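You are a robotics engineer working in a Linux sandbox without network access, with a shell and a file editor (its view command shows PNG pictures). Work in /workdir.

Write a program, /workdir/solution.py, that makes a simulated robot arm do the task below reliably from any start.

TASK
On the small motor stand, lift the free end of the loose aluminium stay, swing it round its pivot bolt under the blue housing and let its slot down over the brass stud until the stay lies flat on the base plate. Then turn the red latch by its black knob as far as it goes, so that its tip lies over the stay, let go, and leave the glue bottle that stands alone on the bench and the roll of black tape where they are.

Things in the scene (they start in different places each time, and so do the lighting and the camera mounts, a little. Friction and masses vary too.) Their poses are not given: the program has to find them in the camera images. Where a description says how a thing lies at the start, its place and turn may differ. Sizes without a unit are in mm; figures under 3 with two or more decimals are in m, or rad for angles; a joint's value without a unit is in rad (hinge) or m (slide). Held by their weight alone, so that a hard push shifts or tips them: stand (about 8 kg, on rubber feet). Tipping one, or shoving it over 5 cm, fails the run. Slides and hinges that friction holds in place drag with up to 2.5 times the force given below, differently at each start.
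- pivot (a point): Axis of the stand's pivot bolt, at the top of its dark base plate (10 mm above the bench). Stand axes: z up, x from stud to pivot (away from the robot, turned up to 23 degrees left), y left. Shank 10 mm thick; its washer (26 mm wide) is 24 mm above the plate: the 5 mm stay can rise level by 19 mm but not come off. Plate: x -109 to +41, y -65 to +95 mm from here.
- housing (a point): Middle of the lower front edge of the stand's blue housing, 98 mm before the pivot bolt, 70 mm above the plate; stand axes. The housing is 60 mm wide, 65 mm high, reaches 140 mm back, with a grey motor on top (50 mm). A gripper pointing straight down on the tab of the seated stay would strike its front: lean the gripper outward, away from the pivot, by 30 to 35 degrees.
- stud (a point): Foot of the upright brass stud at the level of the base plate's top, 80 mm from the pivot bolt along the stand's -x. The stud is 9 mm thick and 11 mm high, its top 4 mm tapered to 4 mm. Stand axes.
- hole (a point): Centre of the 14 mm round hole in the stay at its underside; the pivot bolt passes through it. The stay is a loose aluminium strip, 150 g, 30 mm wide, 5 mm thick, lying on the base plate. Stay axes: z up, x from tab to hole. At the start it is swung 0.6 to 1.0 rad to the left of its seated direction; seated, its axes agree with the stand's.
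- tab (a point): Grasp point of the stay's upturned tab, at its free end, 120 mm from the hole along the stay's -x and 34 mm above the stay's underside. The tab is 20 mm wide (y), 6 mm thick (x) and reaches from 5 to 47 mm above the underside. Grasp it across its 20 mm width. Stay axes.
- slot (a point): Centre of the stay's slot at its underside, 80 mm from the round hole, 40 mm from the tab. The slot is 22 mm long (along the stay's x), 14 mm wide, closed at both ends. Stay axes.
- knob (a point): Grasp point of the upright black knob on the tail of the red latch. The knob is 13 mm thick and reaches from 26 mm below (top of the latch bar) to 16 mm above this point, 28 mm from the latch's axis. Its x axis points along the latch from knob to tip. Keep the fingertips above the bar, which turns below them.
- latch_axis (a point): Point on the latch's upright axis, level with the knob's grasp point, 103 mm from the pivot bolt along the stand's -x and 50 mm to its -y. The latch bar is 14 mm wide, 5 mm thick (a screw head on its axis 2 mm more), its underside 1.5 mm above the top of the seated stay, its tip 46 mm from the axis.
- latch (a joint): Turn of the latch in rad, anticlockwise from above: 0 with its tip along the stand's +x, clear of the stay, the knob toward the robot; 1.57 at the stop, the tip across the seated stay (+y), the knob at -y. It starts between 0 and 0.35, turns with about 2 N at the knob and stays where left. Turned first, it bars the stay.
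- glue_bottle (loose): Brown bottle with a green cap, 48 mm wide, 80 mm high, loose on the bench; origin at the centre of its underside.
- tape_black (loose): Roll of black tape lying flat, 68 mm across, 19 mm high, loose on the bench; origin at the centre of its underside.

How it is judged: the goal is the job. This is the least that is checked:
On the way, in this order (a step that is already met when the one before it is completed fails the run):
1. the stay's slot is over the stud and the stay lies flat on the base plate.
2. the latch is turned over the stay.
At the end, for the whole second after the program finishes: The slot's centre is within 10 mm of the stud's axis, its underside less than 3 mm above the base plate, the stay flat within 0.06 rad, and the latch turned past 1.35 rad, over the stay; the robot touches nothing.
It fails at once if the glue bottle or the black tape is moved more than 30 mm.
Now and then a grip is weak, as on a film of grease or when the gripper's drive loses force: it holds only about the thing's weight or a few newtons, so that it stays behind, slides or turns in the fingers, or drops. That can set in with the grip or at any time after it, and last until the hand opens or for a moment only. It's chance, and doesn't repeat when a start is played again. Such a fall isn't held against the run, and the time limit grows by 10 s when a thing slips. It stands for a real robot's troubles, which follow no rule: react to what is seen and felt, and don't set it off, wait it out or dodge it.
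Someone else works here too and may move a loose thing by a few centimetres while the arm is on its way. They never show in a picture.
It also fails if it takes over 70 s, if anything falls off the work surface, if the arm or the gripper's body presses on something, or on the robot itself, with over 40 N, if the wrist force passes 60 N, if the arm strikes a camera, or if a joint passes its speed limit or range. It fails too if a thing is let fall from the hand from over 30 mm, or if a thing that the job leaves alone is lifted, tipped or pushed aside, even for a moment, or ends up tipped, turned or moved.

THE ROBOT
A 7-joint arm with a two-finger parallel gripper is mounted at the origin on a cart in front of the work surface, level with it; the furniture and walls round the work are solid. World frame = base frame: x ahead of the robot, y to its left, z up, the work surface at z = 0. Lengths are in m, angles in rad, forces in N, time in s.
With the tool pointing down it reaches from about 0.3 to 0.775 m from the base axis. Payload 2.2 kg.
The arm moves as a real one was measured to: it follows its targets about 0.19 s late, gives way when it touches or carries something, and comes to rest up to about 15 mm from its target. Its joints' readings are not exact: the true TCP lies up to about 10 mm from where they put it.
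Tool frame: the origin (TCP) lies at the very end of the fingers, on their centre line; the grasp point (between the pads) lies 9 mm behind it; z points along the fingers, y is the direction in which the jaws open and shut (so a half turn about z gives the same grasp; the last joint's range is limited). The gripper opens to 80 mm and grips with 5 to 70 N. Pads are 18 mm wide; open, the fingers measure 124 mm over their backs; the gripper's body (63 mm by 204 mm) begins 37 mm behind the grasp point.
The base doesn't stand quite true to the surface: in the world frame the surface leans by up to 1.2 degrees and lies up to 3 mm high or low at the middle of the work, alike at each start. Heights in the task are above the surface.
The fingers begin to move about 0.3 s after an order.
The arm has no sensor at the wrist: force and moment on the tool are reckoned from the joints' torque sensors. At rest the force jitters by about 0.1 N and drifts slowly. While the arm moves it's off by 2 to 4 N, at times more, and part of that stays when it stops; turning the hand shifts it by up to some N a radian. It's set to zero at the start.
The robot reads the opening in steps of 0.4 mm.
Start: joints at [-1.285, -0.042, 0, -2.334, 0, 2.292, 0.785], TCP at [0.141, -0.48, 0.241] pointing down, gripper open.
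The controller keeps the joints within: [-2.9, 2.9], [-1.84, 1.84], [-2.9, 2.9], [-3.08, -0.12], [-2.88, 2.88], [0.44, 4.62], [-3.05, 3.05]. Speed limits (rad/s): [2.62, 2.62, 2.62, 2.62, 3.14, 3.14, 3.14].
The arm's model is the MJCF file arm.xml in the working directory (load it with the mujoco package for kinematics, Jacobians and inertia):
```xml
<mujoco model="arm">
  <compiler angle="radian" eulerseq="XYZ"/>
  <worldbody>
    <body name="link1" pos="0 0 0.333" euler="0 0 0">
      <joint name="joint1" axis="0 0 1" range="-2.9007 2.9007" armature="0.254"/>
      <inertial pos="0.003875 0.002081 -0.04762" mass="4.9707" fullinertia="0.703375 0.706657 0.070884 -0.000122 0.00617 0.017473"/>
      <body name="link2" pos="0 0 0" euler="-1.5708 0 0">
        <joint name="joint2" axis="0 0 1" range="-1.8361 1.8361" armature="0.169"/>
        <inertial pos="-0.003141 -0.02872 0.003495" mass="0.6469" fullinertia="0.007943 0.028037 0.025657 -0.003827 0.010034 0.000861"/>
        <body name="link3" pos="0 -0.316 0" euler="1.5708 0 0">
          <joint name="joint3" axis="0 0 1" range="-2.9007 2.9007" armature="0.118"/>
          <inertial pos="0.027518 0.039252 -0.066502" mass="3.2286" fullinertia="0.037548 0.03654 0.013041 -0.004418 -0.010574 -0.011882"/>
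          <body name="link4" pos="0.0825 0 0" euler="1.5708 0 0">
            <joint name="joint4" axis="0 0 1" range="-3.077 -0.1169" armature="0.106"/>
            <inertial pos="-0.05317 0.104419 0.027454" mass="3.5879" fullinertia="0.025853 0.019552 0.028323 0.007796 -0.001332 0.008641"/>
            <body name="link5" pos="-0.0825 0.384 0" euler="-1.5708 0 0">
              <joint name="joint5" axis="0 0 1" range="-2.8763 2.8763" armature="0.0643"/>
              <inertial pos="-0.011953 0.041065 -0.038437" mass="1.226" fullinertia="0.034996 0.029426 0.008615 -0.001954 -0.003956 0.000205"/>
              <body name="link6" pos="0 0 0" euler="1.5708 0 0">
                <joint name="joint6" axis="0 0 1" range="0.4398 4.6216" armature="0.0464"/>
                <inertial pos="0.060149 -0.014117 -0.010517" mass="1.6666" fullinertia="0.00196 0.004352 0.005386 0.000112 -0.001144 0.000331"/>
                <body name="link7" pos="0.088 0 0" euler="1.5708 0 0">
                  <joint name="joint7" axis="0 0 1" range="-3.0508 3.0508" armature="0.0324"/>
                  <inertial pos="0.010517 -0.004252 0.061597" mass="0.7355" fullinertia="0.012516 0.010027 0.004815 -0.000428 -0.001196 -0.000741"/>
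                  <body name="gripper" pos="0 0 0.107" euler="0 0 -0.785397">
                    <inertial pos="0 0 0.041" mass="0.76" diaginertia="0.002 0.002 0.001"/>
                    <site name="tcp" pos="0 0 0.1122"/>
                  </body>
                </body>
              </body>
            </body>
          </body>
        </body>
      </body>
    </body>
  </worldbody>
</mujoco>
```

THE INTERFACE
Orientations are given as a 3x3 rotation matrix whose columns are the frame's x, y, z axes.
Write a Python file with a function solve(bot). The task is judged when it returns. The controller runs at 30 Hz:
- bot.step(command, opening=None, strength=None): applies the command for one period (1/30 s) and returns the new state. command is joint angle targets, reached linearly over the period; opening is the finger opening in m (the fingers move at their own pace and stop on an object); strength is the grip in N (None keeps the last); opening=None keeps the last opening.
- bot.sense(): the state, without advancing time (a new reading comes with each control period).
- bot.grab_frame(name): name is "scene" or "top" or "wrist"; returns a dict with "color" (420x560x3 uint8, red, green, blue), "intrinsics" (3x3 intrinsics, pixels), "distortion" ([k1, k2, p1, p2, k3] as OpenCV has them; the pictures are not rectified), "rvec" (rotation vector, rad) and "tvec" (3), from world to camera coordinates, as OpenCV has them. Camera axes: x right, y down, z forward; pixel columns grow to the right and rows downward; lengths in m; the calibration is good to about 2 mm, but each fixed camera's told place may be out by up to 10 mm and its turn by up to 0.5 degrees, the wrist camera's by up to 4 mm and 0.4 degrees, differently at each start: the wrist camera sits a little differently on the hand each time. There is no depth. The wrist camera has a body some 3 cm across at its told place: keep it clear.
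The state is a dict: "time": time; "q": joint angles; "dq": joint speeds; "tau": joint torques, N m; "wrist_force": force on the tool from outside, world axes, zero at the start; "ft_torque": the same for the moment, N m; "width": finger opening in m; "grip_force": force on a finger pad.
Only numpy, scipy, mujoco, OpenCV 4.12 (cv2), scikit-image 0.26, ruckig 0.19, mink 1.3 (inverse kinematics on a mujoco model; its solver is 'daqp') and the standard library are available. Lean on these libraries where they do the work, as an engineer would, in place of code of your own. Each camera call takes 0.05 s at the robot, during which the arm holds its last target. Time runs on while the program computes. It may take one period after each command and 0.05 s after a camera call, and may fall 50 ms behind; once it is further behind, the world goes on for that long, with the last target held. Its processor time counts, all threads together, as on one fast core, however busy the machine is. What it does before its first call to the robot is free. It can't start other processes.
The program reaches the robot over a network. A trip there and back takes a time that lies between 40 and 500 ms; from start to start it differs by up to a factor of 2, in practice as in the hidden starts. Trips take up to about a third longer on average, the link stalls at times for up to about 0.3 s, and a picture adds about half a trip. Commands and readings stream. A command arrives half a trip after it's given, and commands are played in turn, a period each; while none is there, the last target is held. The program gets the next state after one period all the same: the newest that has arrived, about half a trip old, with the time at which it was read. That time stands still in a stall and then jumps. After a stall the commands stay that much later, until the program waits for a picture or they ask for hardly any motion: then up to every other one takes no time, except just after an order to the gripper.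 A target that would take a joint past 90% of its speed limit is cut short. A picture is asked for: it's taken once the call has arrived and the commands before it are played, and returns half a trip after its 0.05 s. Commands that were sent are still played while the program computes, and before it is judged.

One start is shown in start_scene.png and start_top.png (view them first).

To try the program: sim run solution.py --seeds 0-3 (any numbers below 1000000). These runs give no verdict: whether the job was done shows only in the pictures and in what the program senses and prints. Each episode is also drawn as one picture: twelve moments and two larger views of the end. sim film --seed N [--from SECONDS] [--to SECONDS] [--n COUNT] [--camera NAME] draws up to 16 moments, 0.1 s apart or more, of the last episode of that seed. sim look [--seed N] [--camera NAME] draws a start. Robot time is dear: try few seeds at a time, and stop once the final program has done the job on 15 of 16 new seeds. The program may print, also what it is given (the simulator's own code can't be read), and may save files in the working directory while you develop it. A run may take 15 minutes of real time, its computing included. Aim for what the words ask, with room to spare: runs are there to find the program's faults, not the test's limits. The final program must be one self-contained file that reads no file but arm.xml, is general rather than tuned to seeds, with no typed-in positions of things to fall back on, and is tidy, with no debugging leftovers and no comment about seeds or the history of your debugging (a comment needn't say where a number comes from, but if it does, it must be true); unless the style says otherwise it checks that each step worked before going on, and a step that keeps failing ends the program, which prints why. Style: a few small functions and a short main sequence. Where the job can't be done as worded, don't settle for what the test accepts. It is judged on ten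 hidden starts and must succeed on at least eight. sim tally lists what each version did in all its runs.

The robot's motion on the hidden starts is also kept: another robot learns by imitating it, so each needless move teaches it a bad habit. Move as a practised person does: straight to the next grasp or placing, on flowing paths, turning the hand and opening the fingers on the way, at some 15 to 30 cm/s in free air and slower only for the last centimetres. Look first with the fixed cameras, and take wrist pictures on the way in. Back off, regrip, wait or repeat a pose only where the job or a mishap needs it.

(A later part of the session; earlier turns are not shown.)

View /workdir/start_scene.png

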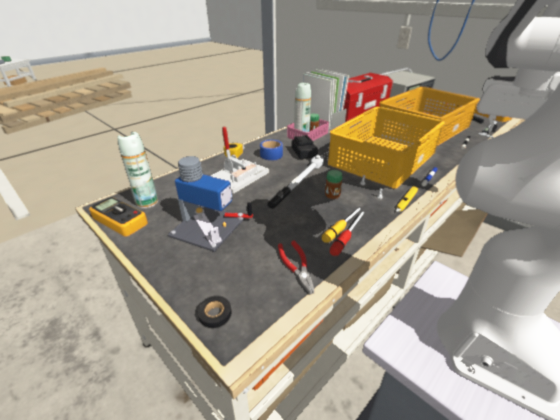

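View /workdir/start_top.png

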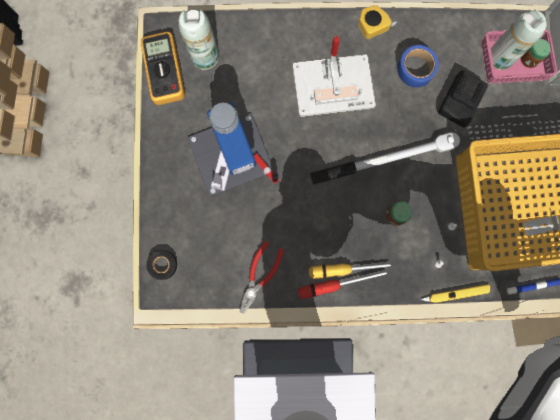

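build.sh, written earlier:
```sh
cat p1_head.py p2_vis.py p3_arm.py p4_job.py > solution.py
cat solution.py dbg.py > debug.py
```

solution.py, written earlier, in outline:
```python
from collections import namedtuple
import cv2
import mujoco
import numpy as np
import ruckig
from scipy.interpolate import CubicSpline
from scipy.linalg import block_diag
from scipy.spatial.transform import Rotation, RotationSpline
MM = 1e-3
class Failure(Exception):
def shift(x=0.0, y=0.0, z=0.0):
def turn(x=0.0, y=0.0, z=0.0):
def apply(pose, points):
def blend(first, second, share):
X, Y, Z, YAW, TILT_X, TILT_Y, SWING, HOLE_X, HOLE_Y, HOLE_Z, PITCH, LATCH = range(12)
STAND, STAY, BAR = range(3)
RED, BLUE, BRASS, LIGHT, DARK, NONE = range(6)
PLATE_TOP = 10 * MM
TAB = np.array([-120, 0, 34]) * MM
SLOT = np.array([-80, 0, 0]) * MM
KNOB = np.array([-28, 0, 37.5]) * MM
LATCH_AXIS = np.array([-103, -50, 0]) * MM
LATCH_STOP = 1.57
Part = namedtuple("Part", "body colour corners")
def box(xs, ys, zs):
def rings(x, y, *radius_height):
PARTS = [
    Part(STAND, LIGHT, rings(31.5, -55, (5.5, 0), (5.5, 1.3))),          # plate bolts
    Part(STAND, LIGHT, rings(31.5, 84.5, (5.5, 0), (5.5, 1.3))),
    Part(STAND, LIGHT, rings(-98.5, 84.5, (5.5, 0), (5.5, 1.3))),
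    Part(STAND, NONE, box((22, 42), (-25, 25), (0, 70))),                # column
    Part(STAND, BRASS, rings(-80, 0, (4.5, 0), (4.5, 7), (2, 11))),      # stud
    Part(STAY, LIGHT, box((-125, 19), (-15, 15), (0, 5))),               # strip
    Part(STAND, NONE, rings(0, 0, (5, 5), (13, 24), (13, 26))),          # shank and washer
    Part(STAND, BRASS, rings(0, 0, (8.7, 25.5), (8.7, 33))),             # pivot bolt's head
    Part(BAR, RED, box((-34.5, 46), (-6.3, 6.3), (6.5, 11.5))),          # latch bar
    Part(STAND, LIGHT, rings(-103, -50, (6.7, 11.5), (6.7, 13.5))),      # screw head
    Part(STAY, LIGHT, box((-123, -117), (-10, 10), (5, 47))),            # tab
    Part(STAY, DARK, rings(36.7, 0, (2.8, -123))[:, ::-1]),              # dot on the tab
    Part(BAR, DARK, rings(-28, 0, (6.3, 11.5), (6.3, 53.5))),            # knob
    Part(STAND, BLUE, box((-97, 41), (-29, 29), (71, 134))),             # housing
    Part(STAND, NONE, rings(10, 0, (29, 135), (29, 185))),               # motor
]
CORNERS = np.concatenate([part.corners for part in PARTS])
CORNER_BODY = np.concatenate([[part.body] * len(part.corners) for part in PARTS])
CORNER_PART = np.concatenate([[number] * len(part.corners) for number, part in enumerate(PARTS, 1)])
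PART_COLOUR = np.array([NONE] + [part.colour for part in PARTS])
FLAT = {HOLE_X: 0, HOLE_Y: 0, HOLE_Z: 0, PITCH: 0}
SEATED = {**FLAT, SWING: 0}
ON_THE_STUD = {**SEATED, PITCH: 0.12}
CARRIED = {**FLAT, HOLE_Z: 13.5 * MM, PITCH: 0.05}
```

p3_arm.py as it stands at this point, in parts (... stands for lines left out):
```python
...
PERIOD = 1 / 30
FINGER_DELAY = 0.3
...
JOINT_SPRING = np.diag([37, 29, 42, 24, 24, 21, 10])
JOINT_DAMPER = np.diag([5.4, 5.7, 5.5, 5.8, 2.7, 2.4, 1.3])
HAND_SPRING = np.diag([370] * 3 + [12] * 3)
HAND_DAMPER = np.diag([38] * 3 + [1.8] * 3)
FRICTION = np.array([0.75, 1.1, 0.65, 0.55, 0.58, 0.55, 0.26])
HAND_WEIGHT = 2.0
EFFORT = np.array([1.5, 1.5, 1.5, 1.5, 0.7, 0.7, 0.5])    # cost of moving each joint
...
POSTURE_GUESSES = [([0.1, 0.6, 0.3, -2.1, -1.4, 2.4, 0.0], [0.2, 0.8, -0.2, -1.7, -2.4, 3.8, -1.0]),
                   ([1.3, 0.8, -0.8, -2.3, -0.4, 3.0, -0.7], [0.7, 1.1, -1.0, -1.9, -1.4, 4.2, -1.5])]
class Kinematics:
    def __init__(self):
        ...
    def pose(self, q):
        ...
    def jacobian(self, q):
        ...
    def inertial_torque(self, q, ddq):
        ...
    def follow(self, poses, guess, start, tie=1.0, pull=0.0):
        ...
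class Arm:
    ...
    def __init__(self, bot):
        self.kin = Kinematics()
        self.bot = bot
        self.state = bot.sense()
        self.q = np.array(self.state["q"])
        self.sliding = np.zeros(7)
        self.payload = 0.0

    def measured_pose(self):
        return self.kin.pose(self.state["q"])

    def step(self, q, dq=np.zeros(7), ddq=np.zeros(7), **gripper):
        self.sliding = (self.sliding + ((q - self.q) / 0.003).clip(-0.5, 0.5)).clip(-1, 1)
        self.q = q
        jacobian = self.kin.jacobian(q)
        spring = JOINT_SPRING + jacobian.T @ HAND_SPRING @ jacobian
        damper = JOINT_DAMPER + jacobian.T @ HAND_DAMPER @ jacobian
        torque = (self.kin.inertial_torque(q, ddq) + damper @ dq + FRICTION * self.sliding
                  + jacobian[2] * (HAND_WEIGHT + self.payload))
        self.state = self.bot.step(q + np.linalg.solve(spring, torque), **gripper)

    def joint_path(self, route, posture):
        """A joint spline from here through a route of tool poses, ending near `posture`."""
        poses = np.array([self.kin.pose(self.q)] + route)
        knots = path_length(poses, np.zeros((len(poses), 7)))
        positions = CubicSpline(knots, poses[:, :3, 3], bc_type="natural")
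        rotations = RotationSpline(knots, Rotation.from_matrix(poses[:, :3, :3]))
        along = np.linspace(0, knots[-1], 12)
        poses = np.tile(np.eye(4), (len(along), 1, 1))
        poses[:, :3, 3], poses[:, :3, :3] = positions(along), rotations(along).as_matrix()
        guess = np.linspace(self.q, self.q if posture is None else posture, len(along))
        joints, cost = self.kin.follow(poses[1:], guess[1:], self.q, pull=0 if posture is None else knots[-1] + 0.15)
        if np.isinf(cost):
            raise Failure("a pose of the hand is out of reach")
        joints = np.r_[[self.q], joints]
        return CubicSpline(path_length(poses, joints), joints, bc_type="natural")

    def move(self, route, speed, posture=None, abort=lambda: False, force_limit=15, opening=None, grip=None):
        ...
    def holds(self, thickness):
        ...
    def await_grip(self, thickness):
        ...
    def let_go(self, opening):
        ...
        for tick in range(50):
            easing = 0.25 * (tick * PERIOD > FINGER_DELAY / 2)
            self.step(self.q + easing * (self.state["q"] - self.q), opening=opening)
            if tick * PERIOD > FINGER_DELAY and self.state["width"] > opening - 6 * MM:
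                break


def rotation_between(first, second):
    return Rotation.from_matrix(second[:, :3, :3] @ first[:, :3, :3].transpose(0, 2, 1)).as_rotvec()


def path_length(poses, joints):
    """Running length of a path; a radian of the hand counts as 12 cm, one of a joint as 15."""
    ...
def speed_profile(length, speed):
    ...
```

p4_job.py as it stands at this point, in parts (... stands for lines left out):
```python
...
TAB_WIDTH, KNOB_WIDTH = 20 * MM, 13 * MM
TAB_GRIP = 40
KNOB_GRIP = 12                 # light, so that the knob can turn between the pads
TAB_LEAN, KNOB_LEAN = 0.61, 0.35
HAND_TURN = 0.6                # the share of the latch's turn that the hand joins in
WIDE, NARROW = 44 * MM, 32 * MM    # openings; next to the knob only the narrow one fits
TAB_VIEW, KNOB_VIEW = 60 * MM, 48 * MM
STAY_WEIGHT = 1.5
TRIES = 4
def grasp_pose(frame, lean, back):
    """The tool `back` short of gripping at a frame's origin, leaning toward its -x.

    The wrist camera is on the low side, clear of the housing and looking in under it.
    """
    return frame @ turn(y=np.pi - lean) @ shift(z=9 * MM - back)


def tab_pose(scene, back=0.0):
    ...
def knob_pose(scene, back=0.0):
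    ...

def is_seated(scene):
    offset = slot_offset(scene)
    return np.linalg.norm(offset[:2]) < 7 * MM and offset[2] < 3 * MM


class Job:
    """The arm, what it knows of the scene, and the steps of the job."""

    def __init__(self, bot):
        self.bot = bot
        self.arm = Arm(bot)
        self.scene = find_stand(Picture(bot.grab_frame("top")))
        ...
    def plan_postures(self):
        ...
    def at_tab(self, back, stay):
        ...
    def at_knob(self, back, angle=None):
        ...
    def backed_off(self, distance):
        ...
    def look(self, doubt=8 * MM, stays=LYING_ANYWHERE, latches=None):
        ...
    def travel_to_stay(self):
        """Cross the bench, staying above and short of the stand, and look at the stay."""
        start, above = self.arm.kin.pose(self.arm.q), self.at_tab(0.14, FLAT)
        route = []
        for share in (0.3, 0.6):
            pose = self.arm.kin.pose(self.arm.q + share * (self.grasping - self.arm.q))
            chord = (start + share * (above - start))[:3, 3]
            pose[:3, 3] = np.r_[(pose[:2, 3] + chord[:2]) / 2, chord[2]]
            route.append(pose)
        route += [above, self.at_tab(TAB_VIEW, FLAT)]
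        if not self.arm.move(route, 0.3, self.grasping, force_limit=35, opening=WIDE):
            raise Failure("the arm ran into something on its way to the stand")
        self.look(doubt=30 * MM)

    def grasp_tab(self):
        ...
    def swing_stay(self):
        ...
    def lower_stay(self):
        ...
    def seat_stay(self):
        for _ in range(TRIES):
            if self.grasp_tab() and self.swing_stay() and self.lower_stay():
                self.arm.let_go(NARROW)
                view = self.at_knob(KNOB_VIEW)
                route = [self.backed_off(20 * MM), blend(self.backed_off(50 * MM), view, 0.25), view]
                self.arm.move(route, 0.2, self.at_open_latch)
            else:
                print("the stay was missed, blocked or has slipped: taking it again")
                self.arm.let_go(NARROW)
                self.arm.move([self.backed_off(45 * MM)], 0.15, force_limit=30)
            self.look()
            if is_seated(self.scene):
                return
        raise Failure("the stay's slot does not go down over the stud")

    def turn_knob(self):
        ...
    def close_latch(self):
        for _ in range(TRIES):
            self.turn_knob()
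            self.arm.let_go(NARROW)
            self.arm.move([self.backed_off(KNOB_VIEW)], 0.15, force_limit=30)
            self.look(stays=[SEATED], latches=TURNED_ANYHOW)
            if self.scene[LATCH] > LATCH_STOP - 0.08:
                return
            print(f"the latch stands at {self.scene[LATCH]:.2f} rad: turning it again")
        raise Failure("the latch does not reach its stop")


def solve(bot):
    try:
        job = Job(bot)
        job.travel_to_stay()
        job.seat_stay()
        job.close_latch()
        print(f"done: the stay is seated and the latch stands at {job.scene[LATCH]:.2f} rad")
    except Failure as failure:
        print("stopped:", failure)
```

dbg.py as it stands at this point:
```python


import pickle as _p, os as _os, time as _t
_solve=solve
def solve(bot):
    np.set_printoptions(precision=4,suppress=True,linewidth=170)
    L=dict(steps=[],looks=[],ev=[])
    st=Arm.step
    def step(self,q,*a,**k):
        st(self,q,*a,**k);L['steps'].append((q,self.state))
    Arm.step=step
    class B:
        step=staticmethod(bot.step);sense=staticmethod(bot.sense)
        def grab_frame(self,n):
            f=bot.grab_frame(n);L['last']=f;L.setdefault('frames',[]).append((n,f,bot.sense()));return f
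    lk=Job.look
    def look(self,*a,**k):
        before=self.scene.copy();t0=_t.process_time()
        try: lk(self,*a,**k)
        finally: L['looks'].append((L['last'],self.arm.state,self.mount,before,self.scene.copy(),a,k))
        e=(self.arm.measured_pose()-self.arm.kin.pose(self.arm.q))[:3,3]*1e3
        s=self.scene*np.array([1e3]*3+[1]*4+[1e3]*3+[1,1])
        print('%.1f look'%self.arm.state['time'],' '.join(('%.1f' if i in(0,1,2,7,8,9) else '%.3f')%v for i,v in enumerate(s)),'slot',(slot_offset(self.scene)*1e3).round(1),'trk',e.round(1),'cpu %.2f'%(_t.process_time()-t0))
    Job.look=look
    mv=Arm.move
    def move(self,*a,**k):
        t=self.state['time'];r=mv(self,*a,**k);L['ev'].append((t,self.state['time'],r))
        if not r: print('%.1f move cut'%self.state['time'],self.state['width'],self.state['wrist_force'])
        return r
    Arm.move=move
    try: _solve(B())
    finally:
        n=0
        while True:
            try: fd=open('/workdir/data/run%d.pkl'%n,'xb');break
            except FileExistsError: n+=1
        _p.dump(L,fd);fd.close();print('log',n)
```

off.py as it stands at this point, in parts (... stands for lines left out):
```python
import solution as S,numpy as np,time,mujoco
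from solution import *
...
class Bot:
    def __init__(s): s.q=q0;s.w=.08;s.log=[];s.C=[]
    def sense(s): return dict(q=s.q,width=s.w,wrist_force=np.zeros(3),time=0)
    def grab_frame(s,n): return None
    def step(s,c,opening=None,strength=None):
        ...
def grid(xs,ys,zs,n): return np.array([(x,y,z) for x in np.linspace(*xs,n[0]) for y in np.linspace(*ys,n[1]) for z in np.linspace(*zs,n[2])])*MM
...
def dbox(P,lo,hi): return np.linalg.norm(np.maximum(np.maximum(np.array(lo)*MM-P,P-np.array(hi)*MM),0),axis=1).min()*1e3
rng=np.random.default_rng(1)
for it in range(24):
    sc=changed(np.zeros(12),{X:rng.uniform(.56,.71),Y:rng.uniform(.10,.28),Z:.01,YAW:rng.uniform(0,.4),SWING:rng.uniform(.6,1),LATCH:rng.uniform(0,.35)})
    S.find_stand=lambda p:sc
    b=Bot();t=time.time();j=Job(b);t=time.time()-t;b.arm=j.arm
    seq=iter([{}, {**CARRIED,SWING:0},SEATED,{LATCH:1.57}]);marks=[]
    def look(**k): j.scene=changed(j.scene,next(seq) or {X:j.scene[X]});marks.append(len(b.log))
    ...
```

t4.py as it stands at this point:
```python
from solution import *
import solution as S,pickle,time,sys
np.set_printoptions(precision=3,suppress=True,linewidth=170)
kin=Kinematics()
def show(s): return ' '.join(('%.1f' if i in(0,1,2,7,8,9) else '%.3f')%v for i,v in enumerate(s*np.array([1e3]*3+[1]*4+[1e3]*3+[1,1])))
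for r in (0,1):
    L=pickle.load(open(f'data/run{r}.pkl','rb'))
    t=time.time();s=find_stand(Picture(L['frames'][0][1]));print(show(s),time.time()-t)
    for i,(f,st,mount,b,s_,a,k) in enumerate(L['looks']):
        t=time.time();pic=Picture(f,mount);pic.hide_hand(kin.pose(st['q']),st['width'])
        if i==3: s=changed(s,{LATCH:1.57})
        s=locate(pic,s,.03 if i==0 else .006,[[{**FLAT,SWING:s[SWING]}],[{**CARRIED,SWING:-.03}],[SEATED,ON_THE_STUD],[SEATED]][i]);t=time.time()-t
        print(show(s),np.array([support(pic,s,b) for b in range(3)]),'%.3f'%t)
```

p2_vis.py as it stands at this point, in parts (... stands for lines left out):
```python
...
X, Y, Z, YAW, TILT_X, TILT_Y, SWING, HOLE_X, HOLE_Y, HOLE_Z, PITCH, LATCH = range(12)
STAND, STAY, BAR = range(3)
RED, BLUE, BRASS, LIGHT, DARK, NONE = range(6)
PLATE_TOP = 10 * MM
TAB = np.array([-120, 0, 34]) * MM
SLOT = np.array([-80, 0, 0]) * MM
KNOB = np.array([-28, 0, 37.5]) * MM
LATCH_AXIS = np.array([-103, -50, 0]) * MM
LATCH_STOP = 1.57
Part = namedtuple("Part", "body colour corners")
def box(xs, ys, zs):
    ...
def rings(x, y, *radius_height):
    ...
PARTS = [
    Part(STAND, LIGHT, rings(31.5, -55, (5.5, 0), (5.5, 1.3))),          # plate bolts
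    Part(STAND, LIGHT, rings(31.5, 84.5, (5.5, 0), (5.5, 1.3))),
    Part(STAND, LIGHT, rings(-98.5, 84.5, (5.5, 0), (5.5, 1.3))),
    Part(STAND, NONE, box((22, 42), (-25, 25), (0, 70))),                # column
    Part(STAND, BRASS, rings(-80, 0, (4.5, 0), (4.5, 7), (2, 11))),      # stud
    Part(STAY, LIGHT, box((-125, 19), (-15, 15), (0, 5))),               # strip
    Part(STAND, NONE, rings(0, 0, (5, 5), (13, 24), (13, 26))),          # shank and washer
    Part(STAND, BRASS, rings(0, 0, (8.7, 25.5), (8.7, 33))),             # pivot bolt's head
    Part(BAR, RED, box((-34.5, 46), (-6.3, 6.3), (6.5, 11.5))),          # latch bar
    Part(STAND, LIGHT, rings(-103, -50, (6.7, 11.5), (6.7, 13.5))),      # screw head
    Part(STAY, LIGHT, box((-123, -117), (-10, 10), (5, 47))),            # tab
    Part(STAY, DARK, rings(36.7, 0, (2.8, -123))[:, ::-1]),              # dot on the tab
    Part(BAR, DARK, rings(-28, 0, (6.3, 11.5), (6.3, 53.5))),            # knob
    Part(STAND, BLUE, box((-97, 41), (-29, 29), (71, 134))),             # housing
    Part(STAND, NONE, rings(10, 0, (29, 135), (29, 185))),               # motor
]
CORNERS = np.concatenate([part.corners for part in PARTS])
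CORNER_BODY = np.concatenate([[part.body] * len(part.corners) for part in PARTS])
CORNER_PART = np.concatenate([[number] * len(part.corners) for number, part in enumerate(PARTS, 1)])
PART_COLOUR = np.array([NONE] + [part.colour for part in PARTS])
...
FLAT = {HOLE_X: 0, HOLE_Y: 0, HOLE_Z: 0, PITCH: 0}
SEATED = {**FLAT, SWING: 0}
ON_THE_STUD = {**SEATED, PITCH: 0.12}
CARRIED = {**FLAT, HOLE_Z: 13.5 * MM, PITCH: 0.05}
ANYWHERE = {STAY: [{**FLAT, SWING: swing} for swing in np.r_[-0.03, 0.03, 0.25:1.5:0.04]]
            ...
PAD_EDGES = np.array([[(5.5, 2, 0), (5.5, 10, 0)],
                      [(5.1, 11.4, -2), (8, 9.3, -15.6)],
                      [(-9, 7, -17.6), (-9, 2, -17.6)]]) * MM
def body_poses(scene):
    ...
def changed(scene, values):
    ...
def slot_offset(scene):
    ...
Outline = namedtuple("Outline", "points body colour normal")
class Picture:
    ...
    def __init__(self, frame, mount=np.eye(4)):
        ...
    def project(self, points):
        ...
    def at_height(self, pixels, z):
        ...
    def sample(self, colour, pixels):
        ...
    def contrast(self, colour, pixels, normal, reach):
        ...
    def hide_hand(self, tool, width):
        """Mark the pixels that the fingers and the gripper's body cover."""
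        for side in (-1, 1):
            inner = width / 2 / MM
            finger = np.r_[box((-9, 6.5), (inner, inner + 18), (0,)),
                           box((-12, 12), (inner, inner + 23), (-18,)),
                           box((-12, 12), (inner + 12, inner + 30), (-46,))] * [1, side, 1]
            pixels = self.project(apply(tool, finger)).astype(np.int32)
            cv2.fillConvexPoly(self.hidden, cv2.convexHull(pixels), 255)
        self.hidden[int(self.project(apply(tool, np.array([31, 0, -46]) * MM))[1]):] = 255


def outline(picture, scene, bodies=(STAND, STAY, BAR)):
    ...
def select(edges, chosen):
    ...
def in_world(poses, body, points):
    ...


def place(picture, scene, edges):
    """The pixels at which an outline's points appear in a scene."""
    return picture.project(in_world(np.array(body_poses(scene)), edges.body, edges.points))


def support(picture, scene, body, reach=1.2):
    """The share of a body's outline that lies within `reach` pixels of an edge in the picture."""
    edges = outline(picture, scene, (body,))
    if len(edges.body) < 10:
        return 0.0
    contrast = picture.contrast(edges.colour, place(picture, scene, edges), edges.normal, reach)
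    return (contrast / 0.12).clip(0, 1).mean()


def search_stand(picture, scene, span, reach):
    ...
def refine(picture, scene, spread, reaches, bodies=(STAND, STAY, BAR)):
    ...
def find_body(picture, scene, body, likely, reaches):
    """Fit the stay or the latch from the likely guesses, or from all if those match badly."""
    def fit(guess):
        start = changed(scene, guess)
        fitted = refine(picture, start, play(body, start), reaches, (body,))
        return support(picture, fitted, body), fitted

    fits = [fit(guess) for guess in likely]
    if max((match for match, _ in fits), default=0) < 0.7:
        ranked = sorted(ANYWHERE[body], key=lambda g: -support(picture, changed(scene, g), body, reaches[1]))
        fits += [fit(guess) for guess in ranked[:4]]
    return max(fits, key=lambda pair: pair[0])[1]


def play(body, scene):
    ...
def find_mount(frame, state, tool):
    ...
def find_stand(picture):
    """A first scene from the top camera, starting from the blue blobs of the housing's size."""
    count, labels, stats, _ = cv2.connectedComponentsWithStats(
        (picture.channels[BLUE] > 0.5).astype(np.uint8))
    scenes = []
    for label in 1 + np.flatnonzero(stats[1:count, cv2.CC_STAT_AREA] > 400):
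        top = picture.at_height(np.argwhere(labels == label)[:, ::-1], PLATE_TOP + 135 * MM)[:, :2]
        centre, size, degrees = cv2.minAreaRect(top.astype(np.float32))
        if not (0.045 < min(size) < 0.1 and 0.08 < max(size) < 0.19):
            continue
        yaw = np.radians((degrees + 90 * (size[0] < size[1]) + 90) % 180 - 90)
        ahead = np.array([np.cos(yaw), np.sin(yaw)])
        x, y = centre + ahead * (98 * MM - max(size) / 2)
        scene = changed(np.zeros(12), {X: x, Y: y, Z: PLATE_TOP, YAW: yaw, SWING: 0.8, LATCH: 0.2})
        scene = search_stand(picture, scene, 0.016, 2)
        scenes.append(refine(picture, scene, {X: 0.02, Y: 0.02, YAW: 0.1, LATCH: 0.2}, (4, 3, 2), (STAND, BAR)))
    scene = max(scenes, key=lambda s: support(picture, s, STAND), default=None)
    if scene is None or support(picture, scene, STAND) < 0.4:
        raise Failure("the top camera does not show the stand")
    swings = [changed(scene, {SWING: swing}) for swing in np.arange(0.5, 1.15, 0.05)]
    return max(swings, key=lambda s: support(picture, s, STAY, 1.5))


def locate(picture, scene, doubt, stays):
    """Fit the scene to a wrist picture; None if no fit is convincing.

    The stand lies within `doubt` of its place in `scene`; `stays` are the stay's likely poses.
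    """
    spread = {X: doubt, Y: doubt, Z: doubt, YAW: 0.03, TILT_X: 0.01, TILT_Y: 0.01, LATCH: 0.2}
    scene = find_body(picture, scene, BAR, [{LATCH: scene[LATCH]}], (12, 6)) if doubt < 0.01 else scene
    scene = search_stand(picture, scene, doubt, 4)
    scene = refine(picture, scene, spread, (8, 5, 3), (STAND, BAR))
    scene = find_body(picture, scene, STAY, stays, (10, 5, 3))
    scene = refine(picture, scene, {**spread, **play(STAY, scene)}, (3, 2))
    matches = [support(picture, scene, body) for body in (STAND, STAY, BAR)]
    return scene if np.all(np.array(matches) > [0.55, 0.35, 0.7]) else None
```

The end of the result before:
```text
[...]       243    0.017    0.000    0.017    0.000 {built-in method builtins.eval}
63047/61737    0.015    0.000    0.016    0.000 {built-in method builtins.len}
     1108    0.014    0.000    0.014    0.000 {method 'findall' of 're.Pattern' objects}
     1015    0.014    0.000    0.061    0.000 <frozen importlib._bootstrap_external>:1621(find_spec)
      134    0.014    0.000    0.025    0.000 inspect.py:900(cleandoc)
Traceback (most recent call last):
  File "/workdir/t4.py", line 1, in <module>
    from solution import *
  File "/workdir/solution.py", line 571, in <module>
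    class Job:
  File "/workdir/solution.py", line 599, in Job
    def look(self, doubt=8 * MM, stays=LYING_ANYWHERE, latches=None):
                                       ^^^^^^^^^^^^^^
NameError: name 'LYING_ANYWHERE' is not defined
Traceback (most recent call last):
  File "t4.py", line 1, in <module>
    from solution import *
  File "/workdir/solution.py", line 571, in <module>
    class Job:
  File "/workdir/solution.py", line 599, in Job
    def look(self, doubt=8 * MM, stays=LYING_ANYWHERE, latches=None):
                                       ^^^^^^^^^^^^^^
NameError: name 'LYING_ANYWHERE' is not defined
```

```bash
cd /workdir; python - <<'E'
s=open('p3_arm.py').read()
a=s.index('    def move(');b=s.index('def rotation_between')
s=s[:a]+'''    def move(self, route, speed, posture=None, force_limit=15, holding=None, orders=()):
        """Pass through a route of tool poses; False if it was cut short.

        That happens on meeting a force, or when the part of thickness `holding` is lost.
        `orders` are (seconds before arrival, opening, strength) for the fingers.
        """
        path = self.joint_path(route, posture)
        profile = speed_profile(path.x[-1], speed)
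        unloaded, orders = np.array(self.state["wrist_force"]), list(orders)
        for time in np.arange(PERIOD, profile.duration + PERIOD, PERIOD):
            (s,), (v,), (a,) = profile.at_time(min(time, profile.duration))
            due = orders and profile.duration - time <= orders[0][0]
            self.step(path(s), path(s, 1) * v, path(s, 1) * a + path(s, 2) * v * v,
                      *(orders.pop(0)[1:] if due else ()))
            blocked = np.linalg.norm(self.state["wrist_force"] - unloaded) > force_limit
            if blocked or (holding and not self.holds(holding)):
                for _ in range(10):
                    self.ease_off()
                return False
        return True

    def ease_off(self):
        """One period of giving way to whatever the hand is pressing on."""
        self.step(self.q + 0.2 * (self.state["q"] - self.q))

    def holds(self, thickness):
        return abs(self.state["width"] - thickness) < 3 * MM

    def await_grip(self, thickness):
        """Wait for the closing fingers to meet something; True if it is the part."""
        for _ in range(45):
            if self.state["grip_force"] > 4 or self.state["width"] < thickness / 2:
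                break
            self.step(self.q)
        self.step(self.q)
        return self.holds(thickness)

    def let_go(self, opening, pressing=False):
        """Open the fingers and wait until they are clear, easing off first if they press."""
        self.payload = 0.0
        for tick in range(45):
            if pressing and tick * PERIOD > FINGER_DELAY / 2:
                self.ease_off()
            else:
                self.step(self.q, opening=opening)
            if self.state["width"] > opening - 8 * MM:
                break


'''+s[b:]
s=s.replace("ddq=np.zeros(7), **gripper)","ddq=np.zeros(7), opening=None, strength=None)").replace("torque), **gripper)","torque), opening, strength)")
open('p3_arm.py','w').write(s)
E
cat > p4_job.py <<'E'
# ---------------------------------------------------------------- the job

TAB_WIDTH, KNOB_WIDTH = 20 * MM, 13 * MM
TAB_GRIP = 40
KNOB_GRIP = 10                     # light, so that the knob can turn between the pads
TAB_LEAN, KNOB_LEAN = 0.61, 0.35
HAND_TURN = 0.6                    # the share of the latch's turn that the hand joins in
WIDE, NARROW = 42 * MM, 32 * MM    # openings; between tab and knob only the narrow one fits
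TAB_VIEW, KNOB_VIEW = 60 * MM, 48 * MM    # how far short of a grasp the wrist camera looks
GRASP_POINT = np.array([0, 0, -9]) * MM
STAY_WEIGHT = 1.5
TRIES = 4


def grasp_pose(frame, lean, back):
    """The tool `back` short of gripping at a frame's origin, leaning toward its -x.

    The wrist camera is on the low side, clear of the housing and looking in under it.
    """
    return frame @ turn(y=np.pi - lean) @ shift(z=-GRASP_POINT[2] - back)


def tab_pose(scene, stay, back=0.0):
    """The hand at the tab; it follows the stay's pitch only as far as the housing allows."""
    scene = changed(scene, stay)
    frame = body_poses(scene)[STAY] @ shift(*TAB) @ turn(y=min(CARRIED[PITCH] - scene[PITCH], 0))
    return grasp_pose(frame @ shift(x=-1 * MM), TAB_LEAN, back)


def knob_pose(scene, angle, back=0.0, lead=0.0):
    """The hand at the knob, or ahead of it by `lead` in the direction of its travel."""
    bar = body_poses(changed(scene, {LATCH: angle}))[BAR]
    return grasp_pose(bar @ shift(*KNOB) @ shift(y=-lead) @ turn(z=(HAND_TURN - 1) * angle), KNOB_LEAN, back)


def is_seated(scene):
    offset = slot_offset(scene)
    return np.linalg.norm(offset[:2]) < 7 * MM and offset[2] < 3 * MM


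class Job:
    """The arm, what it knows of the scene, and the steps of the job."""

    def __init__(self, bot):
        self.bot = bot
        self.arm = Arm(bot)
        self.scene = find_stand(Picture(bot.grab_frame("top")))
        self.mount = find_mount(bot.grab_frame("wrist"), self.arm.state, self.arm.measured_pose())
        self.grasping, self.seating, self.latch_open, self.latch_shut = self.plan_postures()

    def plan_postures(self):
        """Postures for the whole job, chosen at once so that the arm never has to re-arrange."""
        scene = self.scene
        poses = [tab_pose(scene, {SWING: swing}) for swing in np.linspace(scene[SWING], 0, 4)]
        poses += [knob_pose(scene, angle) for angle in np.linspace(scene[LATCH], LATCH_STOP, 3)]
        plans = [self.arm.kin.follow(poses, np.linspace(*ends, len(poses)), self.arm.q, tie=0.1)
                 for ends in POSTURE_GUESSES]
        joints, _ = min(plans, key=lambda plan: plan[1])
        return joints[[0, 3, 4, 6]]

    def look(self, stays, doubt=7 * MM):
        """Bring the scene up to date from a wrist picture, given the stay's likely poses."""
        for wider in (0, 20 * MM, 40 * MM):
            picture = Picture(self.bot.grab_frame("wrist"), self.mount)
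            self.arm.state = self.bot.sense()
            picture.hide_hand(self.arm.measured_pose(), self.arm.state["width"])
            scene = locate(picture, self.scene, doubt + wider, stays)
            if scene is not None:
                self.scene = scene
                return
        raise Failure("the wrist camera cannot make out the stand, the stay and the latch")

    def backed_off(self, distance):
        return self.arm.target_pose() @ shift(z=-distance)

    def travel_to_stay(self):
        """Cross the bench, staying above and short of the stand, and look at the stay."""
        start, above = self.arm.target_pose(), tab_pose(self.scene, FLAT, 0.14)
        route = []
        for share in (0.3, 0.6):
            pose = self.arm.kin.pose(self.arm.q + share * (self.grasping - self.arm.q))
            chord = blend(start, above, share)[:3, 3]
            pose[:3, 3] = np.r_[(pose[:2, 3] + chord[:2]) / 2, chord[2]]
            route.append(pose)
        route += [above, tab_pose(self.scene, FLAT, TAB_VIEW)]
        if not self.arm.move(route, 0.3, self.grasping, force_limit=35, orders=[(2.5, WIDE, TAB_GRIP)]):
            raise Failure("the arm ran into something on its way to the stand")
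        self.look([FLAT], doubt=30 * MM)

    def grasp_tab(self):
        route = [tab_pose(self.scene, {}, back) for back in (35 * MM, 18 * MM, 0)]
        opening = WIDE if self.scene[SWING] > 0.2 else NARROW
        orders = [(np.inf, opening, TAB_GRIP), (FINGER_DELAY + 0.1, 0.0, TAB_GRIP)]
        return self.arm.move(route, 0.15, force_limit=10, orders=orders) and self.arm.await_grip(TAB_WIDTH)

    def swing_stay(self):
        """Lift the stay, swing it over the stud and look at it; False if it was lost."""
        start = self.scene[SWING]
        swings = np.linspace(0, 0.85 * start, int(abs(start) / 0.18) + 1)[::-1]
        route = [tab_pose(self.scene, {**CARRIED, SWING: swing}) for swing in swings]
        route.insert(0, blend(self.arm.target_pose(), tab_pose(self.scene, CARRIED), 0.65))
        self.arm.payload = STAY_WEIGHT
        self.arm.move(route, 0.17, self.seating, holding=TAB_WIDTH)
        if not self.arm.holds(TAB_WIDTH):
            return False
        x, y, _ = apply(np.linalg.inv(body_poses(self.scene)[STAND]) @ self.arm.measured_pose(), GRASP_POINT)
        self.look([{**CARRIED, SWING: np.arctan2(y, -x)}])
        return self.arm.holds(TAB_WIDTH)

    def lower_stay(self):
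        """Set the stay down, allowing for how it sits in the fingers; True if over the stud."""
        over_stud = abs(self.scene[SWING]) < 0.15
        stay = body_poses(self.scene)[STAY]
        _, aside, up = TAB - apply(np.linalg.inv(stay) @ self.arm.target_pose(), GRASP_POINT)
        down = {**SEATED, SWING: 0 if over_stud else self.scene[SWING], HOLE_Y: -aside, HOLE_Z: -up - 2 * MM}
        route = [tab_pose(self.scene, down)]
        if slot_offset(self.scene)[2] > 14 * MM:
            route.insert(0, tab_pose(self.scene, {**down, HOLE_Z: 9 * MM - up, PITCH: 0.035}))
        self.arm.payload = 0.0
        lowered = self.arm.move(route, 0.08, force_limit=12, orders=[(0.1, NARROW, TAB_GRIP)])
        return lowered and over_stud

    def seat_stay(self):
        """Seat the stay, ending with the hand in front of the knob if all goes well."""
        for _ in range(TRIES):
            placed = self.grasp_tab() and self.swing_stay() and self.lower_stay()
            self.arm.let_go(NARROW)
            if placed:
                view = knob_pose(self.scene, self.scene[LATCH], KNOB_VIEW)
                route = [self.backed_off(20 * MM), blend(self.backed_off(50 * MM), view, 0.25), view]
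                self.arm.move(route, 0.24, self.latch_open)
            else:
                self.arm.move([self.backed_off(45 * MM)], 0.2, force_limit=30)
            self.look([SEATED, ON_THE_STUD] if placed else [])
            if is_seated(self.scene):
                return
            print("the stay was missed, blocked or has slipped, and is not seated")
        raise Failure("the stay's slot does not go down over the stud")

    def grasp_knob(self):
        route = [knob_pose(self.scene, self.scene[LATCH], back) for back in (34 * MM, 17 * MM, 0)]
        orders = [(FINGER_DELAY + 0.1, 0.0, KNOB_GRIP)]
        return self.arm.move(route, 0.15, force_limit=10, orders=orders) and self.arm.await_grip(KNOB_WIDTH)

    def turn_knob(self):
        """Take the knob round to the stop. The arm gives, so it is aimed ahead of the knob."""
        angles = np.linspace(self.scene[LATCH], LATCH_STOP, 6)[1:]
        leads = np.array([7, 11, 13, 15, 18]) * MM
        route = [knob_pose(self.scene, angle, lead=lead) for angle, lead in zip(angles, leads)]
        self.arm.move(route, 0.14, self.latch_shut, force_limit=22, holding=KNOB_WIDTH)
        self.scene[LATCH] = LATCH_STOP

    def close_latch(self):
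        for _ in range(TRIES):
            if self.grasp_knob():
                self.turn_knob()
            self.arm.let_go(NARROW, pressing=True)
            self.arm.move([self.backed_off(KNOB_VIEW)], 0.2, force_limit=30)
            self.look([SEATED])
            if self.scene[LATCH] > LATCH_STOP - 0.08:
                return
            print(f"the latch has only reached {self.scene[LATCH]:.2f} rad")
        raise Failure("the latch does not reach its stop")


def solve(bot):
    try:
        job = Job(bot)
        job.travel_to_stay()
        job.seat_stay()
        job.close_latch()
        if not is_seated(job.scene):
            raise Failure("the stay is no longer seated under the latch")
        print(f"done: the stay is seated and the latch stands at {job.scene[LATCH]:.2f} rad")
    except Failure as failure:
        print("stopped:", failure)
E
python - <<'E'
s=open('p3_arm.py').read()
s=s.replace("    def measured_pose","    def target_pose(self):\n        return self.kin.pose(self.q)\n\n    def measured_pose").replace("[self.kin.pose(self.q)] + route","[self.target_pose()] + route")
open('p3_arm.py','w').write(s)
s=open('dbg.py').read()
s=s.replace("        step=staticmethod(bot.step);sense=staticmethod(bot.sense)\n","        sense=staticmethod(bot.sense)\n        def step(self,c,*a):\n            r=bot.step(c,*a);L.setdefault('cmd',[]).append((c,r));return r\n")
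s=s.replace("'cpu %.2f'%(_t.process_time()-t0))","'cpu %.2f'%(_t.process_time()-t0),end=' ')\n        pic=Picture(L['last'],self.mount) if 0 else None;print()")
open('dbg.py','w').write(s)
s=open('off.py').read()
s=s.replace("def look(**k)","def look(*a,**k)").replace("time=0)","time=0,grip_force=10*(s.w<.021))")
open('off.py','w').write(s)
E
sh build.sh;  OMP_NUM_THREADS=1 python off.py | tail -12; python t4.py
```

```text
[0.6  0.1  0.26 0.89] plan 0.03 T 12.7 hous [59. 10. 14. 14.] z 0.054 0.19 vq 1.3 vc 1.6 v 0.30 jp 9.8 lim 0.26 [ 1.03  0.96 -1.08 -2.49 -0.91  4.07 -1.23]
[0.6  0.14 0.26 0.92] plan 0.03 T 12.8 hous [61. 10. 14. 14.] z 0.054 0.19 vq 1.4 vc 1.9 v 0.31 jp 9.6 lim 0.26 [ 1.1   0.91 -1.06 -2.49 -0.89  3.98 -1.19]
[0.58 0.19 0.36 0.77] plan 0.03 T 12.8 hous [51. 10. 14. 14.] z 0.054 0.19 vq 1.3 vc 1.6 v 0.30 jp 10.0 lim 0.26 [ 1.21  0.97 -1.1  -2.49 -0.9   4.05 -1.16]
[0.56 0.22 0.37 0.93] plan 0.03 T 13.0 hous [62. 10. 14. 14.] z 0.054 0.19 vq 1.4 vc 2.0 v 0.31 jp 9.6 lim 0.26 [ 1.3   0.9  -1.07 -2.54 -0.84  3.98 -1.19]
[0.66 0.14 0.31 0.68] plan 0.05 T 12.7 hous [47. 10. 14. 14.] z 0.054 0.19 vq 1.3 vc 1.5 v 0.30 jp 9.8 lim 0.25 [ 0.94  0.93 -1.   -2.25 -1.04  3.93 -1.11]
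[0.57 0.25 0.07 0.75] plan 0.05 T 13.1 hous [50. 10. 14. 14.] z 0.054 0.21 vq 1.6 vc 2.5 v 0.31 jp 10.3 lim 0.53 [-0.09  0.45  0.51 -2.35 -2.03  2.76 -0.15]
[0.66 0.13 0.16 0.6 ] plan 0.05 T 12.8 hous [44. 10. 14. 14.] z 0.054 0.20 vq 1.4 vc 1.7 v 0.30 jp 9.6 lim 0.26 [ 0.98  0.88 -0.98 -2.29 -0.99  3.81 -1.02]
[0.62 0.12 0.25 0.75] plan 0.03 T 12.7 hous [50. 10. 14. 14.] z 0.054 0.19 vq 1.3 vc 1.7 v 0.30 jp 9.8 lim 0.26 [ 1.03  0.95 -1.07 -2.41 -0.94  4.01 -1.15]
[0.66 0.18 0.35 0.85] plan 0.05 T 12.9 hous [56. 10. 14. 14.] z 0.054 0.19 vq 1.3 vc 1.7 v 0.31 jp 9.7 lim 0.25 [ 0.95  0.89 -0.95 -2.24 -1.05  3.88 -1.12]
[0.61 0.2  0.08 1.  ] plan 0.05 T 13.5 hous [50. 10. 14. 14.] z 0.054 0.20 vq 1.5 vc 1.7 v 0.31 jp 10.5 lim 0.27 [ 1.26  0.78 -0.98 -2.45 -0.79  3.65 -1.  ]
[0.6  0.11 0.1  0.91] plan 0.03 T 12.8 hous [58. 10. 14. 14.] z 0.054 0.19 vq 1.4 vc 2.0 v 0.31 jp 9.7 lim 0.26 [ 1.15  0.87 -1.06 -2.55 -0.81  3.89 -1.13]
[0.58 0.17 0.17 0.87] plan 0.03 T 13.0 hous [57. 10. 14. 14.] z 0.054 0.20 vq 1.4 vc 1.8 v 0.31 jp 9.8 lim 0.26 [ 1.28  0.87 -1.08 -2.57 -0.79  3.88 -1.1 ]
630.6 238.2 10.0 0.385 0.000 0.000 0.850 0.0 0.0 0.0 0.000 0.189 0.11019659042358398
645.1 222.3 13.4 0.397 -0.001 0.001 0.850 0.5 0.4 -0.0 -0.009 0.209 [1.    0.926 1.   ] 0.065
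642.0 224.3 10.8 0.399 -0.002 0.003 -0.032 -1.0 0.5 13.5 0.047 0.179 [0.963 0.766 0.978] 0.206
641.1 223.4 11.4 0.388 -0.009 -0.001 -0.044 -0.3 1.4 0.0 -0.003 0.189 [0.986 0.806 0.903] 0.089
Traceback (most recent call last):
  File "/workdir/t4.py", line 13, in <module>
    print(show(s),np.array([support(pic,s,b) for b in range(3)]),'%.3f'%t)
          ~~~~^^^
  File "/workdir/t4.py", line 5, in show
    def show(s): return ' '.join(('%.1f' if i in(0,1,2,7,8,9) else '%.3f')%v for i,v in enumerate(s*np.array([1e3]*3+[1]*4+[1e3]*3+[1,1])))
                                                                                                  ~^~~~~~~~~~~~~~~~~~~~~~~~~~~~~~~~~~~~~~
TypeError: unsupported operand type(s) for *: 'NoneType' and 'float'
```

```bash
cd /workdir; cat > t5.py <<'E'
from solution import *
import solution as S,pickle
exec(open('t4.py').read().split('for r in')[0])
ims=[]
for r in (0,1):
  L=pickle.load(open(f'data/run{r}.pkl','rb'))
  f,st,mount,b,s_,a,k=L['looks'][3]
  pic=Picture(f,mount);pic.hide_hand(kin.pose(st['q']),st['width'])
  s=changed(b,{LATCH:1.57});doubt=.007
  def P(s):
    print(show(s),np.array([support(pic,s,b) for b in range(3)]))
    im=cv2.resize(f['color'][...,::-1],None,fx=2,fy=2,interpolation=cv2.INTER_CUBIC)
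    for p in place(pic,s,outline(pic,s)): cv2.circle(im,tuple(((p+.5)*2-.5).round().astype(int)),1,(0,255,0),-1)
    return im[400:800,300:1000][::-1,::-1]
  spread = {X: doubt, Y: doubt, Z: doubt, YAW: 0.03, TILT_X: 0.01, TILT_Y: 0.01, LATCH: 0.2}
  i0=P(s);s=find_body(pic,s,BAR,[{LATCH:1.57}],(12,6));P(s);s=search_stand(pic,s,doubt,4);P(s);s=refine(pic,s,spread,(8,5,3),(STAND,BAR));P(s)
  s=find_body(pic,s,STAY,[SEATED],(10,5,3));P(s);s=refine(pic,s,{**spread,**play(STAY,s)},(3,2));ims.append(cv2.hconcat([i0,P(s)]))
cv2.imwrite('z.png',cv2.vconcat(ims))
E
python t5.py
```

View /workdir/z.png

```text
641.0 223.8 11.3 0.393 -0.005 0.000 -0.037 -0.2 0.8 0.0 -0.003 1.570 [0.    0.173 0.173]
641.0 223.8 11.3 0.393 -0.005 0.000 -0.037 -0.2 0.8 0.0 -0.003 1.476 [0.    0.175 0.589]
638.7 219.2 11.3 0.393 -0.005 0.000 -0.037 -0.2 0.8 0.0 -0.003 1.476 [0.    0.673 0.586]
639.0 222.8 8.8 0.390 -0.006 -0.001 -0.037 -0.2 0.8 0.0 -0.003 1.563 [0.    0.632 0.997]
639.0 222.8 8.8 0.390 -0.006 -0.001 -0.022 -0.2 0.0 0.0 -0.016 1.563 [0.    0.647 0.997]
639.1 223.1 8.5 0.390 -0.007 -0.001 -0.020 -0.3 0.0 0.0 -0.016 1.565 [0.    0.648 0.997]
630.3 150.0 10.3 0.019 -0.003 -0.001 -0.019 0.4 0.1 0.0 -0.000 1.570 [0.58  0.637 0.273]
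630.3 150.0 10.3 0.019 -0.003 -0.001 -0.019 0.4 0.1 0.0 -0.000 1.346 [0.673 0.651 0.778]
627.2 148.5 10.3 0.019 -0.003 -0.001 -0.019 0.4 0.1 0.0 -0.000 1.346 [0.    0.384 0.36 ]
628.6 151.0 10.2 0.020 -0.004 -0.002 -0.019 0.4 0.1 0.0 -0.000 1.423 [1.    0.809 0.997]
628.6 151.0 10.2 0.020 -0.004 -0.002 -0.051 0.1 0.4 0.0 0.014 1.423 [1.    0.8   0.997]
628.4 150.9 10.7 0.020 -0.003 -0.004 -0.055 0.1 0.4 0.0 0.015 1.427 [0.    0.82  0.993]
```

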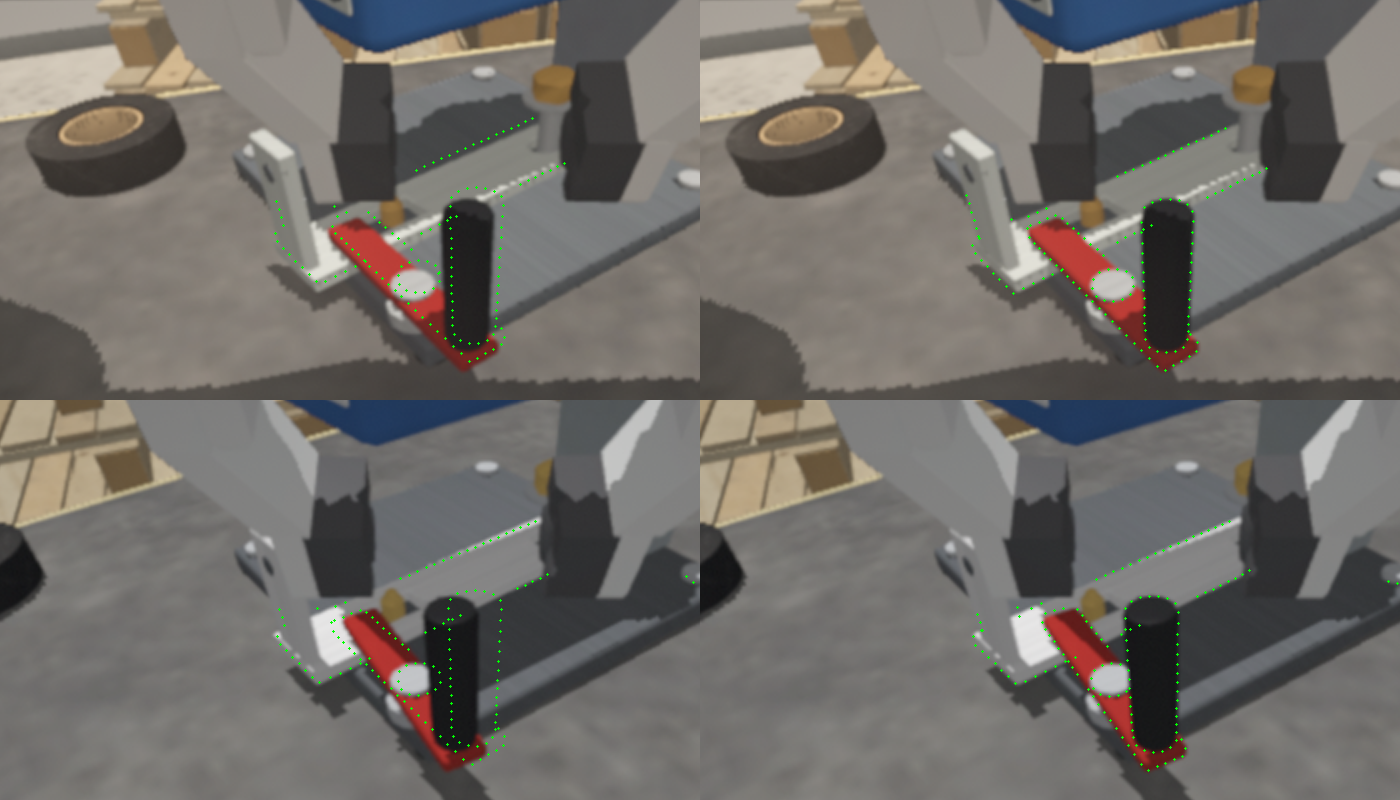

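```bash
cd /workdir; python - <<'E'
s=open('p2_vis.py').read()
s=s.replace("[31, 0, -46]","[26, 0, -52]").replace("default=0) < 0.7","default=0) < 0.62")
s=s.replace('''def support(picture, scene, body, reach=1.2):
    """The share of a body's outline that lies within `reach` pixels of an edge in the picture."""
    edges = outline(picture, scene, (body,))''','''def support(picture, scene, *bodies, reach=1.2):
    """The share of the bodies' outlines that lies within `reach` pixels of an edge in the picture."""
    edges = outline(picture, scene, bodies)''')
s=s.replace("body, reaches[1]))","body, reach=reaches[1]))").replace("STAY, 1.5)","STAY, reach=1.5)")
s=s.replace('''    matches = [support(picture, scene, body) for body in (STAND, STAY, BAR)]
    return scene if np.all(np.array(matches) > [0.55, 0.35, 0.7]) else None
''','''    convincing = support(picture, scene, STAND, BAR) > 0.75 and support(picture, scene, STAY) > 0.4
    return scene if convincing else None
''')
open('p2_vis.py','w').write(s)
s=open('p4_job.py').read()
s=s.replace("self.arm.move([self.backed_off(KNOB_VIEW)], 0.2, force_limit=30)","self.arm.move([self.backed_off(80 * MM)], 0.22, force_limit=30)")
open('p4_job.py','w').write(s)
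E
sh build.sh; python t4.py; sim run debug.py --seeds 0-3
```

```text
630.6 238.2 10.0 0.385 0.000 0.000 0.850 0.0 0.0 0.0 0.000 0.189 0.07324528694152832
646.4 220.5 12.5 0.391 -0.006 0.001 0.843 1.2 1.2 -0.0 -0.008 0.211 [0.984 0.955 0.999] 0.074
642.3 224.2 10.7 0.396 -0.003 0.002 -0.032 -0.2 0.5 13.4 0.041 0.186 [0.98  0.747 0.971] 0.150
640.8 223.2 11.5 0.385 -0.013 -0.002 -0.047 -0.3 1.4 0.0 -0.002 0.195 [0.99  0.804 0.904] 0.105
639.0 219.7 10.6 0.385 -0.018 0.000 -0.046 -0.3 0.4 0.0 -0.004 1.562 [0.963 0.663 0.897] 0.190
633.1 152.8 10.0 0.005 0.000 0.000 0.700 0.0 0.0 0.0 0.000 0.184 0.12966370582580566
633.3 146.4 13.4 0.016 -0.005 0.000 0.715 0.6 0.9 0.0 -0.004 0.230 [0.962 0.955 0.98 ] 0.072
631.2 149.5 11.5 0.018 -0.004 -0.001 -0.041 -0.6 0.1 13.8 0.040 0.188 [0.984 0.823 0.981] 0.172
629.8 150.1 10.9 0.021 -0.006 -0.002 -0.020 0.5 -0.1 -0.0 -0.002 0.186 [0.865 0.856 0.962] 0.090
627.1 147.3 13.2 0.012 -0.012 0.001 -0.065 0.2 0.4 0.0 0.015 1.431 [0.917 0.784 0.868] 0.074
seed 0: ran (17.27 s, 0.33 s of it while the program computed)
  peaks (forces smoothed over 0.04 s; joint_speed as a share of its limit): {'wrist_N': 13.61, 'joint_speed': 0.46}
  printed:
    4.6 look 633.3 146.3 13.2 0.016 -0.005 -0.001 0.718 0.4 0.8 0.0 -0.003 0.227 slot [20.1 53.4 -0.3] trk [-2.  -1.9 -0.3] cpu 0.09 
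    7.9 look 631.0 149.5 11.6 0.017 -0.005 -0.001 -0.042 -0.8 -0.2 13.9 0.043 0.187 slot [-0.7 -3.6 17.3] trk [-2.4 -1.6 -1.3] cpu 0.16 
    11.1 look 629.8 149.9 11.0 0.020 -0.007 -0.003 -0.011 0.4 -0.4 -0.0 -0.005 0.186 slot [ 0.4 -1.2 -0.4] trk [-0.9 -0.3 -1. ] cpu 0.10 
    15.9 look 626.3 147.2 13.4 0.019 -0.012 -0.000 -0.016 0.0 -1.1 -0.0 -0.011 1.566 slot [ 0.1 -2.4 -0.9] trk [-0.5 -0.5 -0.8] cpu 0.08 
    done: the stay is seated and the latch stands at 1.57 rad
    log 3
seed 1: ran (17.36 s, 0.46 s of it while the program computed)
  peaks (forces smoothed over 0.04 s; joint_speed as a share of its limit): {'wrist_N': 14.62, 'joint_speed': 0.44}
  printed:
    4.8 look 646.4 220.4 12.4 0.391 -0.006 0.000 0.843 1.2 1.1 -0.0 -0.009 0.203 slot [28.  60.8 -0.7] trk [-1.8 -2.3 -0.5] cpu 0.09 
    8.2 look 642.7 223.5 10.8 0.389 -0.005 0.001 -0.042 -1.2 -0.1 14.4 0.047 0.189 slot [-1.1 -3.4 18.2] trk [-2.1 -1.4 -1.3] cpu 0.16 
    11.2 look 640.8 224.1 11.0 0.396 -0.002 -0.006 -0.015 0.3 0.4 0.0 -0.007 0.184 slot [ 0.3 -0.8 -0.6] trk [-0.9 -0.3 -0.8] cpu 0.11 
    15.9 look 638.3 219.7 10.5 0.391 -0.013 -0.004 -0.002 -0.1 -1.3 -0.0 -0.018 1.568 slot [-0.1 -1.5 -1.5] trk [ 0.2 -1.7 -1.4] cpu 0.18 
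    done: the stay is seated and the latch stands at 1.57 rad
    log 4
seed 2: ran (1.52 s)
  peaks (forces smoothed over 0.04 s; joint_speed as a share of its limit): {'wrist_N': 0.05, 'joint_speed': 0.0}
  printed:
    stopped: the top camera does not show the stand
    log 2
seed 3: ran (17.81 s, 0.38 s of it while the program computed)
  peaks (forces smoothed over 0.04 s; joint_speed as a share of its limit): {'wrist_N': 13.55, 'joint_speed': 0.45}
  printed:
    4.9 look 571.2 206.0 12.8 0.244 -0.003 0.002 0.948 0.4 0.7 -0.0 -0.005 0.278 slot [33.7 65.7 -0.4] trk [-0.  -1.1  0.2] cpu 0.08 
    8.4 look 568.2 209.5 10.9 0.245 0.001 0.002 -0.040 -1.0 -0.3 13.9 0.040 0.252 slot [-0.9 -3.4 17.1] trk [-2.5 -1.8 -2. ] cpu 0.15 
    11.5 look 567.0 209.8 11.0 0.245 0.000 -0.008 -0.009 0.4 -0.4 -0.0 -0.006 0.258 slot [ 0.5 -1.1 -0.5] trk [-0.6 -1.  -0.9] cpu 0.13 
    16.4 look 564.0 206.4 12.5 0.244 -0.009 -0.002 -0.034 0.4 -1.7 -0.0 0.012 1.568 slot [ 0.5 -4.4  0.9] trk [-0.6 -0.8 -0.9] cpu 0.13 
    done: the stay is seated and the latch stands at 1.57 rad
    log 5
seed 0 drawn, picture: /workdir/pics/film_9_0.png
seed 1 drawn, picture: /workdir/pics/film_9_1.png
seed 3 drawn, picture: /workdir/pics/film_9_3.png
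4 run
```

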